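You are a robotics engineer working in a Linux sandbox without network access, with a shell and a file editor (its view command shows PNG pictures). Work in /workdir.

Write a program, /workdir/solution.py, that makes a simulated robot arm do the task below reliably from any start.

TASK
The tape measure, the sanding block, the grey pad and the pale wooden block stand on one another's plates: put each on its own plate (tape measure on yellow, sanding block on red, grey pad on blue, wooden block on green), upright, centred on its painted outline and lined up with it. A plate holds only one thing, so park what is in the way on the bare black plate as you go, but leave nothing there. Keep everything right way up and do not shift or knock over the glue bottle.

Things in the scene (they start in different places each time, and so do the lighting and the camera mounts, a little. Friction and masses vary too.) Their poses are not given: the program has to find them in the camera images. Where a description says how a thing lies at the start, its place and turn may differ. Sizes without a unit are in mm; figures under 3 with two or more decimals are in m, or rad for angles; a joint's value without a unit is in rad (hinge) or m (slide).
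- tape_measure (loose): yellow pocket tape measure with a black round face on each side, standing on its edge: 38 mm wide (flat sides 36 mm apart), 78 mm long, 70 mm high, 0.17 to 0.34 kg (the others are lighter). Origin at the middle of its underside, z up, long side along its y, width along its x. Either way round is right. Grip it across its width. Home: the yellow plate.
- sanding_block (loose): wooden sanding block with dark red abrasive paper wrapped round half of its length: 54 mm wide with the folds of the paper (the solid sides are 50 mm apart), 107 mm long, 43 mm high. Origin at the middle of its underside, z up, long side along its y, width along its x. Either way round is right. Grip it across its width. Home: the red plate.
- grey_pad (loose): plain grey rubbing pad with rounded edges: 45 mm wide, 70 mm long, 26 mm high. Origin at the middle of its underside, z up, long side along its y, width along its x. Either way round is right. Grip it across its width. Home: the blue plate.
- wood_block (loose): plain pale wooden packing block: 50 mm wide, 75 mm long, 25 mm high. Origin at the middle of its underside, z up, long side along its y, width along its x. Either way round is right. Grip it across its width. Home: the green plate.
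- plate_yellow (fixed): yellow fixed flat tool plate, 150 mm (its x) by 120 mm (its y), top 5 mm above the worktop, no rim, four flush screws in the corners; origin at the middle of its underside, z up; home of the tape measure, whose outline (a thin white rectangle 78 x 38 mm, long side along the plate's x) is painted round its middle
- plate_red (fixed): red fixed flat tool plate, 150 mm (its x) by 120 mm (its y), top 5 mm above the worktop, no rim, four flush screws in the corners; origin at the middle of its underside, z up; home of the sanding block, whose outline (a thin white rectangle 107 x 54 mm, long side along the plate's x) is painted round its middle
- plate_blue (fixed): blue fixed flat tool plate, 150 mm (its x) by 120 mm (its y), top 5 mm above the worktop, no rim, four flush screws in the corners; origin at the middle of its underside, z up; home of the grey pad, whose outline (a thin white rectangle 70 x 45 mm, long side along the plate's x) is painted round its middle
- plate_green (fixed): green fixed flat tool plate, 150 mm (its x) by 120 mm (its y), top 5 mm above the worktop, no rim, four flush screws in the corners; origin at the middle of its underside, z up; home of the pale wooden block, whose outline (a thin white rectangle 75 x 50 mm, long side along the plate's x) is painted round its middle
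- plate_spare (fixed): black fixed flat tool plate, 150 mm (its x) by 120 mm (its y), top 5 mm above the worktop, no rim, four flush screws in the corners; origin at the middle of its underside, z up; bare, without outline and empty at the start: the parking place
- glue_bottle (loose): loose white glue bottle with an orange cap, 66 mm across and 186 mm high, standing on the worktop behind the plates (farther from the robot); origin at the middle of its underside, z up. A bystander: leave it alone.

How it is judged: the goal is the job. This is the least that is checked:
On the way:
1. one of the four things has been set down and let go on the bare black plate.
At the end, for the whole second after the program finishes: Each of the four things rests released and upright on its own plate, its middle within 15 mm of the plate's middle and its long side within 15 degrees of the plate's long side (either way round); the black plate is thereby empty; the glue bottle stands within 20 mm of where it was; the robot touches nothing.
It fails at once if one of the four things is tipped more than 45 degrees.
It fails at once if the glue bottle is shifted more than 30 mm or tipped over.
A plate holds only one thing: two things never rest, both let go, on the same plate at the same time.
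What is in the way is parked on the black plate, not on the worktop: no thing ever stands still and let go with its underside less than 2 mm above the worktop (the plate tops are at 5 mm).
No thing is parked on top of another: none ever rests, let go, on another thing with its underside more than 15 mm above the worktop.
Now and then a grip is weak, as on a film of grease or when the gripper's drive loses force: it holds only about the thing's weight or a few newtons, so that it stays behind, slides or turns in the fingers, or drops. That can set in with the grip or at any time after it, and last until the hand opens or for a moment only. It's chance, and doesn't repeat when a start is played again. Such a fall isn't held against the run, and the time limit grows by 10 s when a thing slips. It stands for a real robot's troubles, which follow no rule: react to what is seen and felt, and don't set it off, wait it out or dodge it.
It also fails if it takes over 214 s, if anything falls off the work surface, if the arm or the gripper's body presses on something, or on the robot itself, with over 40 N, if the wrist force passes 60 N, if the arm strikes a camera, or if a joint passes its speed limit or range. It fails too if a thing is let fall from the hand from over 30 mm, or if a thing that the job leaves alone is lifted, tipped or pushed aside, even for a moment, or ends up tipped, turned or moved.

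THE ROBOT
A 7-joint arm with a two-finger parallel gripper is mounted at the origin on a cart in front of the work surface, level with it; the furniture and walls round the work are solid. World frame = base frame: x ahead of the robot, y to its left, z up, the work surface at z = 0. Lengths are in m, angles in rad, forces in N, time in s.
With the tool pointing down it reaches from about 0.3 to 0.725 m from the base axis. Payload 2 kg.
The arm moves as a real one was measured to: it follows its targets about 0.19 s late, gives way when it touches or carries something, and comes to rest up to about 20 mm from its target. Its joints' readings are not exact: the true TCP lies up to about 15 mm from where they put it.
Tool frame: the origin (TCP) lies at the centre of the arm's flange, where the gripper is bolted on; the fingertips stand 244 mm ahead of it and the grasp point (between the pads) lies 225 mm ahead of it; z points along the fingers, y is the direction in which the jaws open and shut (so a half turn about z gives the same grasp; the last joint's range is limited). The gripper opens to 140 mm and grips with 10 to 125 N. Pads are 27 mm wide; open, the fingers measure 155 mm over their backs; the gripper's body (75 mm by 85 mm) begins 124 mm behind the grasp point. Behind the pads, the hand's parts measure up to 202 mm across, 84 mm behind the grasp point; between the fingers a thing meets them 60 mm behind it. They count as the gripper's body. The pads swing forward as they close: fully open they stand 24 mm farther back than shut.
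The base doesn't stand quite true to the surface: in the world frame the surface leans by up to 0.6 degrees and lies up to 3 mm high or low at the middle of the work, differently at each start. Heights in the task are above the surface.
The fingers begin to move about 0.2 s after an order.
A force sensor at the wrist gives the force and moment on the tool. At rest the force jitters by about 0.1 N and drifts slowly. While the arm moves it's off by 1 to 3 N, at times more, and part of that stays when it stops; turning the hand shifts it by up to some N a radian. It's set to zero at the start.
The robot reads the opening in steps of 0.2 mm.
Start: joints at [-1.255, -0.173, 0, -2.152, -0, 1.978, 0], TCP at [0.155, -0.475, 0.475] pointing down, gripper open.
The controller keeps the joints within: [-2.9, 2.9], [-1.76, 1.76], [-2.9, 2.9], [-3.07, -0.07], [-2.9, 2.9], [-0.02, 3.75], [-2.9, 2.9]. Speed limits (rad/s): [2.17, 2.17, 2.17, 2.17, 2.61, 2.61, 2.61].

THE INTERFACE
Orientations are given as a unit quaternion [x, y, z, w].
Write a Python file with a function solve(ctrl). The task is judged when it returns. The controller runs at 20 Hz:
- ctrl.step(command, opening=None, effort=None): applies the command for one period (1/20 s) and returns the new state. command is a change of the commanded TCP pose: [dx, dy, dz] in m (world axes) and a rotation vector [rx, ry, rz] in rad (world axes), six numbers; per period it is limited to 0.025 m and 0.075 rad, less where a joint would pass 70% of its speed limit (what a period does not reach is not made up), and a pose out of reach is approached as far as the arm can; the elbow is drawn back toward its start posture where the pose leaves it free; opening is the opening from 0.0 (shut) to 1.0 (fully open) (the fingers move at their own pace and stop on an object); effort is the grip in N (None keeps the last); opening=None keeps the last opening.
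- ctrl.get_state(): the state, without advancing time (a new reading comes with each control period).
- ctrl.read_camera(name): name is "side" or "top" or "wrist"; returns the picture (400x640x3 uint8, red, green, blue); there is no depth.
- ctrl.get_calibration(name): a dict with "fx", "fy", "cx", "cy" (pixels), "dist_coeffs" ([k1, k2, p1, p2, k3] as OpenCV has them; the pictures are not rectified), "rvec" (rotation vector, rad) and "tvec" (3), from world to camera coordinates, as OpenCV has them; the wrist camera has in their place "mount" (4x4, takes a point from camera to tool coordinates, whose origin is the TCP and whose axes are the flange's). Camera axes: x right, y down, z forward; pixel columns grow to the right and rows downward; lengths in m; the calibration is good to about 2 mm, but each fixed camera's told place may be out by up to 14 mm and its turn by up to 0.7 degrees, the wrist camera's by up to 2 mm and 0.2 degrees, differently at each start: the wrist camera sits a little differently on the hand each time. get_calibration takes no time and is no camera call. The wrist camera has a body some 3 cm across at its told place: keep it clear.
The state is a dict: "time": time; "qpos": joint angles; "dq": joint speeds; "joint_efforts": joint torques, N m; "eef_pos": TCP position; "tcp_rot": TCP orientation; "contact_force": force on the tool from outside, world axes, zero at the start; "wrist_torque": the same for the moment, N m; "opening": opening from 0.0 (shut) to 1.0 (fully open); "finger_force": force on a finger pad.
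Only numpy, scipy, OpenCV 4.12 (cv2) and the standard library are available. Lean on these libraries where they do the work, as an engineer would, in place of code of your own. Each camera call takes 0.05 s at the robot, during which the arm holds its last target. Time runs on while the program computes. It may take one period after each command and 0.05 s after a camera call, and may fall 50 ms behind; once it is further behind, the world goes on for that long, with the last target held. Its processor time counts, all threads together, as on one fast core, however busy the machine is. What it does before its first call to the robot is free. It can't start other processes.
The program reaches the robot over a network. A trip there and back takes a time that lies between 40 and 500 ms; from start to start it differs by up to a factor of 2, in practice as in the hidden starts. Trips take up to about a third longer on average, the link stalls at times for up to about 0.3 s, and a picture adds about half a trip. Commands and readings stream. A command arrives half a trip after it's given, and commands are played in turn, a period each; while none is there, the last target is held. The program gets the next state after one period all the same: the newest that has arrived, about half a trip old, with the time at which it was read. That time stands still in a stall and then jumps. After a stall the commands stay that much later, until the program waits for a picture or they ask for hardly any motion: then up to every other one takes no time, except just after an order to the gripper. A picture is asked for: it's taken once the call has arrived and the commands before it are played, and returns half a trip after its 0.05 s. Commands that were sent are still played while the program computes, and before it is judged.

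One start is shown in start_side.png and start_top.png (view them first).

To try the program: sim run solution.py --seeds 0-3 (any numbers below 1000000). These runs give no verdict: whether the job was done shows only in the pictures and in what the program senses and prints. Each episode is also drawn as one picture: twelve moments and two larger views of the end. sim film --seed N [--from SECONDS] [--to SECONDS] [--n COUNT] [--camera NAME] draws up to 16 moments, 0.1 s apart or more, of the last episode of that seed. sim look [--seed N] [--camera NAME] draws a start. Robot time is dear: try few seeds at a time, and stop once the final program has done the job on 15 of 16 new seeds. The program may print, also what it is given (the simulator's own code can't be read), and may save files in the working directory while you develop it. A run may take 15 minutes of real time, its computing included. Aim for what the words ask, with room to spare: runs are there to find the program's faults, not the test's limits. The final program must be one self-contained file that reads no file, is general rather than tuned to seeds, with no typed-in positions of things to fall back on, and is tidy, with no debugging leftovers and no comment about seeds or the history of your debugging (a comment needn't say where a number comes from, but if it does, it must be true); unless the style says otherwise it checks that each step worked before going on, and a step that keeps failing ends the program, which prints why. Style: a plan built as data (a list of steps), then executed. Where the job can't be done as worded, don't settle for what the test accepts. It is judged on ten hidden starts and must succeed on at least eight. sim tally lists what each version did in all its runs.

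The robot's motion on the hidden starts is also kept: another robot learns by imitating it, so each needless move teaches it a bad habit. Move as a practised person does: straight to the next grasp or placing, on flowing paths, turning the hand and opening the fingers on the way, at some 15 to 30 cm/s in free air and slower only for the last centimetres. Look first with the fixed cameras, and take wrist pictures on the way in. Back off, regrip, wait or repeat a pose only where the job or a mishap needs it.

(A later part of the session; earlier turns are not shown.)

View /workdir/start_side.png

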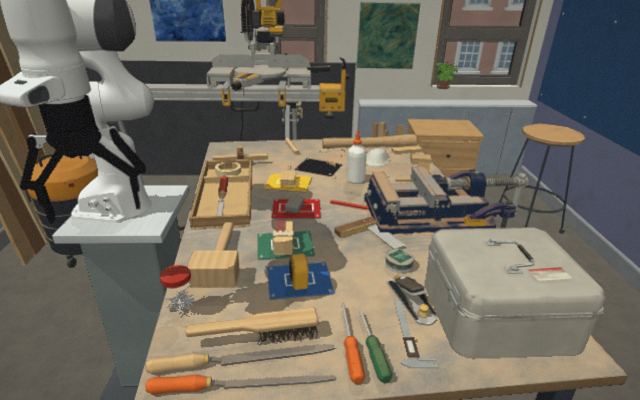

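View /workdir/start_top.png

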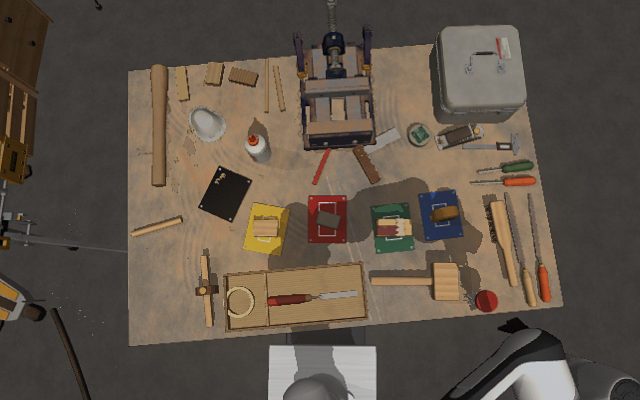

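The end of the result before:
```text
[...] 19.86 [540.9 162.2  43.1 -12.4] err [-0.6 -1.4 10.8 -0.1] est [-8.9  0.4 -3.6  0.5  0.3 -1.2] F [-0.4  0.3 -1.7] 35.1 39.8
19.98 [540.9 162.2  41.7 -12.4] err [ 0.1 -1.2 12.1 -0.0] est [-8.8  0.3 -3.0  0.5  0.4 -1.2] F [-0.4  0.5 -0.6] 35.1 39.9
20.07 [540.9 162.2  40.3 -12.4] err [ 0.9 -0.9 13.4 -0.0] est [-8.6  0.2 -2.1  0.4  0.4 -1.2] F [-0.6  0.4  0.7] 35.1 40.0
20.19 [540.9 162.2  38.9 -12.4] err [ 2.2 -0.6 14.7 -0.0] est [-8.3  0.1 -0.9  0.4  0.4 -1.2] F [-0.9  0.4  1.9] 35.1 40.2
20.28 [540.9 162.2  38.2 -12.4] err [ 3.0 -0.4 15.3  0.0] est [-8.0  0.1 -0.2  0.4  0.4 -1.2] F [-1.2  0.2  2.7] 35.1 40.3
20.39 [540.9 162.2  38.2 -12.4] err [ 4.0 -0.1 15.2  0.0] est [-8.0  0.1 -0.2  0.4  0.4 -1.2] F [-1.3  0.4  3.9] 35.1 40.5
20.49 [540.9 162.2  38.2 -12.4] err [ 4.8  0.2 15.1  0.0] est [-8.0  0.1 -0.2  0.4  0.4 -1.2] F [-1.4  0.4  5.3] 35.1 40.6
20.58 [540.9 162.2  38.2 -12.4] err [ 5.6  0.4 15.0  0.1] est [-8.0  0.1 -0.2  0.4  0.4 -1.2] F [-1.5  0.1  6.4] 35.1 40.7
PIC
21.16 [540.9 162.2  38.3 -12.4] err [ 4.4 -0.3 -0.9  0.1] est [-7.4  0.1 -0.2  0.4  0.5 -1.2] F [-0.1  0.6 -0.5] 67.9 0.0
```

```bash
cd /workdir; cat > dev/fr.py <<'E'
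import pickle,sys,glob,numpy as np
from scipy.spatial.transform import Rotation as R
from scipy.optimize import least_squares
np.set_printoptions(precision=2,suppress=True,linewidth=200)
DH=[(0,.333,0),(0,0,-1),(0,.316,1),(.0825,0,1),(-.0825,.384,-1),(0,0,1),(.088,.107,1)]
def fk(q):
    T=np.eye(4);ax=[];o=[]
    for (a,d,al),t in zip(DH,q):
        A=np.eye(4);A[:3,:3]=R.from_euler('XZ',[al*np.pi/2,t]).as_matrix();A[:3,3]=np.array([a,0,0])+A[:3,2]*d;T=T@A;ax.append(T[:3,2]);o.append(T[:3,3])
    g=T[:3,3]+T[:3,2]*.225
    return T,np.vstack([np.cross(ax,g-np.array(o)).T,np.array(ax).T])
D=R.from_euler('x',np.pi)
for f in sorted(glob.glob('dev/data/r*.pkl')):
    L=pickle.load(open(f,'rb'));S=L['steps']
    s=S[100][2];print(f,(fk(s['qpos'])[0][:3,3]-s['eef_pos'])*1e3)
    t=np.array([x[2]['time'] for x in S]);ts=np.r_[t[0]-.05,t[:-1]]
    for p in L['pics'][1:]:
        if p[3]<len(ts): ts[p[3]]=p[2]['time']
    U=np.array([np.r_[x[0][:3]-x[1][:3],-x[1][3],-x[1][4],x[0][3]-x[1][5]] for x in S])
    Y=np.array([np.r_[x[3][:3],(R.from_quat(x[2]['tcp_rot'])*(R.from_euler('z',x[3][3])*D).inv()).as_rotvec()[:2],x[3][3]] for x in S])
    J=np.array([fk(x[2]['qpos'])[1] for x in S]);dq=np.array([x[2]['dq'] for x in S]);q=np.array([x[2]['qpos'] for x in S]);F=np.array([x[2]['contact_force'][2] for x in S])
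    W=np.array([1,1,1,.2,.2,.2])*1e3
    st=np.zeros_like(q)
    for i in range(1,len(q)): st[i]=np.clip(st[i-1]+(q[i]-q[i-1])/.002,-1,1)
    def res(x):
        u=np.column_stack([np.interp(t-x[0],ts,c) for c in U.T])
        return ((u-Y-np.einsum('nij,nj->ni',J,x[1:8]*dq+x[8:15]*st+x[15:22]))*W)
    r=least_squares(lambda x:res(x).ravel(),np.r_[.2,np.full(7,.15),np.zeros(14)],loss='soft_l1',f_scale=1)
    slow=np.abs(dq).max(1)<.08
    x0=r.x.copy();x0[8:]=0
    print('delay',r.x[0],'tau',r.x[1:8],'fric',r.x[8:15]*1e3,'bias',r.x[15:]*1e3,'\n rms slow',res(r.x)[slow].std(0),'without',np.sqrt((res(x0)[slow]**2).mean(0)))
    print(' pic trips',np.array([p[2]['time']-S[p[3]-1][2]['time'] for p in L['pics'][1:]]))
E
python3 dev/fr.py
```

```text
dev/data/r2195305_9.pkl [ 0.   -0.   -0.03]
delay 0.3819584756887496 tau [-0.04  0.02 -0.02  0.03 -0.02  0.06 -0.03] fric [-0.06  3.47 -0.59  2.83 11.05 10.99 20.61] bias [-0.96 -3.9   1.53  3.59 -2.94 -5.85  2.7 ] 
 rms slow [3.6  2.88 5.36 1.35 1.32 1.41] without [5.9  4.69 5.07 2.38 2.03 3.47]
 pic trips [0.21 0.2  0.18 0.24 0.2  0.24 0.22 0.54 0.21 0.46 0.44 0.36 0.21 0.22 0.22 0.31 0.23 0.33 0.21 0.22 0.22]
dev/data/r2196448_9.pkl [-0.    0.   -0.03]
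delay 0.5144991847026467 tau [-0.06 -0.   -0.06  0.   -0.08  0.02 -0.03] fric [-0.39  3.93 -0.03  3.43 13.24 13.21 11.23] bias [-8.82 -4.28  8.21  4.15 -0.04 -5.85 -4.64] 
 rms slow [2.62 2.69 4.98 1.04 0.94 2.01] without [6.38 4.32 5.31 2.48 2.36 3.81]
 pic trips [0.33 0.35 0.38 0.36 0.44 0.48 0.34 0.41 0.36 0.54 0.38 0.48 0.37 0.48 0.34]
dev/data/r2196458_9.pkl [-0.   -0.   -0.03]
delay 0.48578112460362216 tau [-0.05  0.01 -0.03  0.02  0.06  0.03 -0.04] fric [ 1.76  4.72 -0.46  1.95  7.3  12.57 18.09] bias [-11.14  -8.72  11.07  -2.17  -3.68  -5.58   2.74] 
 rms slow [4.16 2.49 9.49 1.68 2.02 1.75] without [ 5.15  3.23 10.05  2.12  2.76  3.39]
 pic trips [0.34 0.36 0.33 0.38 0.33 0.32 0.36 0.33 0.32 0.36 0.32 0.33 0.32 0.34 0.34 0.34]
dev/data/r2196515_9.pkl [-0.   -0.   -0.03]
delay 0.44843587947453667 tau [-0.08 -0.01 -0.07 -0.   -0.02  0.01 -0.06] fric [ 0.52  2.53  0.38  3.2  10.36 11.13 15.82] bias [-6.19 -5.09  6.02  4.02 -4.64 -8.56  2.95] 
 rms slow [3.29 2.46 9.04 1.46 1.48 1.74] without [5.38 3.26 9.36 2.23 2.67 3.53]
 pic trips [0.27 0.25 0.24 0.27 0.27 0.24 0.27 0.24 0.32 0.27 0.25 0.25 0.27 0.25 0.25 0.26 0.25 0.26 0.26 0.27 0.25]
```

```bash
cd /workdir; cat > dev/fr2.py <<'E'
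exec(open('dev/fr.py').read().split('for f in sorted')[0])
rows={};
for f in sorted(glob.glob('dev/data/r*.pkl'))[1:]:
    L=pickle.load(open(f,'rb'));S=L['steps']
    T=np.array([np.r_[x[0][:3],0,0,x[0][3]] for x in S])
    U=T-np.array([x[1] for x in S])
    Y=np.array([np.r_[x[3][:3],(R.from_quat(x[2]['tcp_rot'])*(R.from_euler('z',x[3][3])*D).inv()).as_rotvec()[:2],x[3][3]] for x in S])
    J=np.array([fk(x[2]['qpos'])[1] for x in S]);q=np.array([x[2]['qpos'] for x in S]);op=np.array([x[2]['opening'] for x in S])
    P=[p[3] for p in L['pics'][1:]]
    sc={}
    for name in('pinv','noq3','actual'):
        st=np.zeros_like(q)
        for i in range(1,len(q)):
            Ji=J[i].copy()
            if name=='noq3': Ji[:,2]=0
            d=q[i]-q[i-1] if name=='actual' else np.linalg.pinv(Ji)@(T[i]-T[i-1])
            st[i]=np.clip(st[i-1]+d/.003,-1,1)
        sc[name]=st
    for a,b in zip(P,P[1:]):
        if op[a]<.45 or T[a+12,2]>T[a,2]-.01: continue
        e=[i for i in range(a+10,b) if op[i]<op[a]-.05]
        if not e: continue
        e=e[0]-2;a+=1
        d=(U[e-8]-Y[e])-(U[a-3]-Y[a]);print(d*1e3,sc['pinv'][a-2],sc['pinv'][e],'act',sc['actual'][a],sc['actual'][e])
        for n,st in sc.items(): rows.setdefault(n,[]).append((d,J[e]*st[e]-J[a]*st[a-2 if n!='actual' else a]))
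W=np.array([1,1,1,.1,.1,.1])*1e3
for n,r in rows.items():
    y=np.concatenate([d*W for d,_ in r]);A=np.vstack([m*W[:,None] for _,m in r]);x=np.linalg.lstsq(A,y)[0]
    print(n,x*1e3,np.sqrt((y.reshape(-1,6)**2).mean(0)),np.sqrt(((y-A@x).reshape(-1,6)**2).mean(0)))
E
python3 dev/fr2.py
```

```text
[-3.24 -2.05 -1.48  2.49 -6.12 14.85] [-0.99  1.    1.    1.   -1.    1.    1.  ] [ 1.  1. -1. -1. -1.  1.  1.] act [ 1.    1.   -1.    1.   -0.99  1.    0.99] [ 1.    1.   -1.   -0.99 -1.    1.    0.79]
[11.11 -3.47 -5.14 -7.82  8.2  20.92] [-1. -1. -1. -1.  1.  1.  1.] [-1.   1.  -0.3 -1.   1.   1.  -1. ] act [-1.   -1.    0.76 -1.    1.    1.    1.  ] [-1.    1.    1.    1.    0.99  1.    1.  ]
[ 0.5  -0.07 -1.35  0.03  0.7   2.76] [-1.  1. -1. -1.  1.  1.  1.] [-1.    1.    0.65 -1.    1.    1.   -1.  ] act [-1.    1.    1.    0.09  1.    1.    1.  ] [-1.  1.  1.  1.  1.  1.  1.]
[  0.45  -1.33  -0.87 -20.8  -20.55   3.52] [-1.  1. -1.  1.  1. -1.  1.] [-1.  1.  1. -1.  1.  1. -1.] act [-1.  1.  1.  1.  1. -1.  1.] [-1.    1.    1.   -0.99  0.99  1.    1.  ]
[  6.24   7.13  -3.54  29.   -16.48   3.52] [ 1.    1.    0.97  1.   -1.    1.    1.  ] [ 0.55  1.   -1.   -1.   -1.    1.    1.  ] act [ 1.    0.99 -1.    1.   -1.   -1.    0.99] [ 1.  1. -1.  1.  1.  1.  1.]
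[ -2.13   4.97  -1.21   7.72 -15.63  -4.96] [ 1.  1.  1.  1. -1.  1.  1.] [ 1.  1. -1. -1. -1.  1.  1.] act [ 1.    1.   -1.    1.   -0.99  1.    1.  ] [ 1.    0.99 -1.   -1.    1.    1.    1.  ]
[ 1.52  0.75  0.49  1.37 -0.19  4.13] [-1.  1. -1. -1.  1.  1.  1.] [-1.    1.   -0.47 -1.    1.    1.   -0.81] act [-1.  1. -1. -1.  1.  1.  1.] [-1.    1.    1.   -0.99  1.    1.    1.  ]
[ 0.7   0.82 -0.68  4.69  2.39 -0.51] [ 1.   -0.6   1.   -0.59 -1.    0.94  1.  ] [ 0.86  1.   -1.   -1.   -1.    1.    1.  ] act [ 1.   -0.99 -1.   -1.   -1.    1.    0.99] [ 1.  1. -1. -1. -1.  1.  1.]
[-18.05   7.92 -47.84  16.39  44.71  -8.05] [-0.73  1.   -0.82 -1.   -0.27  1.   -0.57] [-0.71  1.   -1.   -1.    1.    1.   -1.  ] act [-1.    1.    1.   -1.   -0.99  1.   -0.99] [-1.  1.  1. -1. -1.  1. -1.]
[ -5.7    7.49   2.92   7.24 -14.37  -7.95] [ 1.    1.    1.    0.16 -1.    1.    1.  ] [ 0.69  1.   -1.   -1.   -1.    1.    1.  ] act [ 1.  1. -1.  1. -1.  1.  1.] [ 1.   -0.37 -1.   -1.   -0.99  1.    1.  ]
[-2.98 -1.53 -0.81 -7.13 -0.9   5.45] [ 1.  1.  1. -1. -1.  1.  1.] [ 1.    1.   -0.52 -1.   -1.    1.    1.  ] act [ 1.    1.   -0.55  0.25  0.99  1.    1.  ] [ 1.    1.   -1.    0.43  1.    1.    0.99]
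[ -0.43   0.36   0.57  -0.54  -0.65 -18.2 ] [ 1.  1.  1. -1. -1.  1. -1.] [ 1.  1. -1. -1. -1.  1.  1.] act [ 1.  1. -1. -1. -1.  1. -1.] [ 1.  1. -1. -1. -1.  1. -1.]
[  4.89   7.15  -3.65  29.46 -12.85  -6.38] [ 1.  1.  1.  1. -1.  1. -1.] [ 0.96  1.   -1.   -1.   -1.    1.    1.  ] act [ 1.    1.   -1.    1.   -0.99 -1.   -1.  ] [ 1.  1. -1.  1.  1.  1. -1.]
[  0.97   1.61  -0.99  -4.45 -31.5    1.03] [-1.  1. -1.  1.  1. -1. -1.] [-1.  1.  1. -1.  1.  1. -1.] act [-1.  1.  1.  1. -1. -1. -1.] [-1.    1.    1.   -0.94  1.    1.   -0.99]
pinv [-3.3   1.65 -0.37  0.18 22.62  1.39  6.26] [ 6.4   4.39 12.98  1.38  1.78  0.95] [ 6.77  3.34 12.93  1.25  1.79  0.87]
noq3 [-1.52  1.67 -0.    0.13  1.01  1.38  5.42] [ 6.4   4.39 12.98  1.38  1.78  0.95] [ 6.71  3.77 12.93  1.39  1.72  0.78]
actual [-45.06   3.42   0.86   3.81   7.17   9.7   53.99] [ 6.4   4.39 12.98  1.38  1.78  0.95] [ 5.56  2.6  13.15  0.85  1.51  0.98]
```

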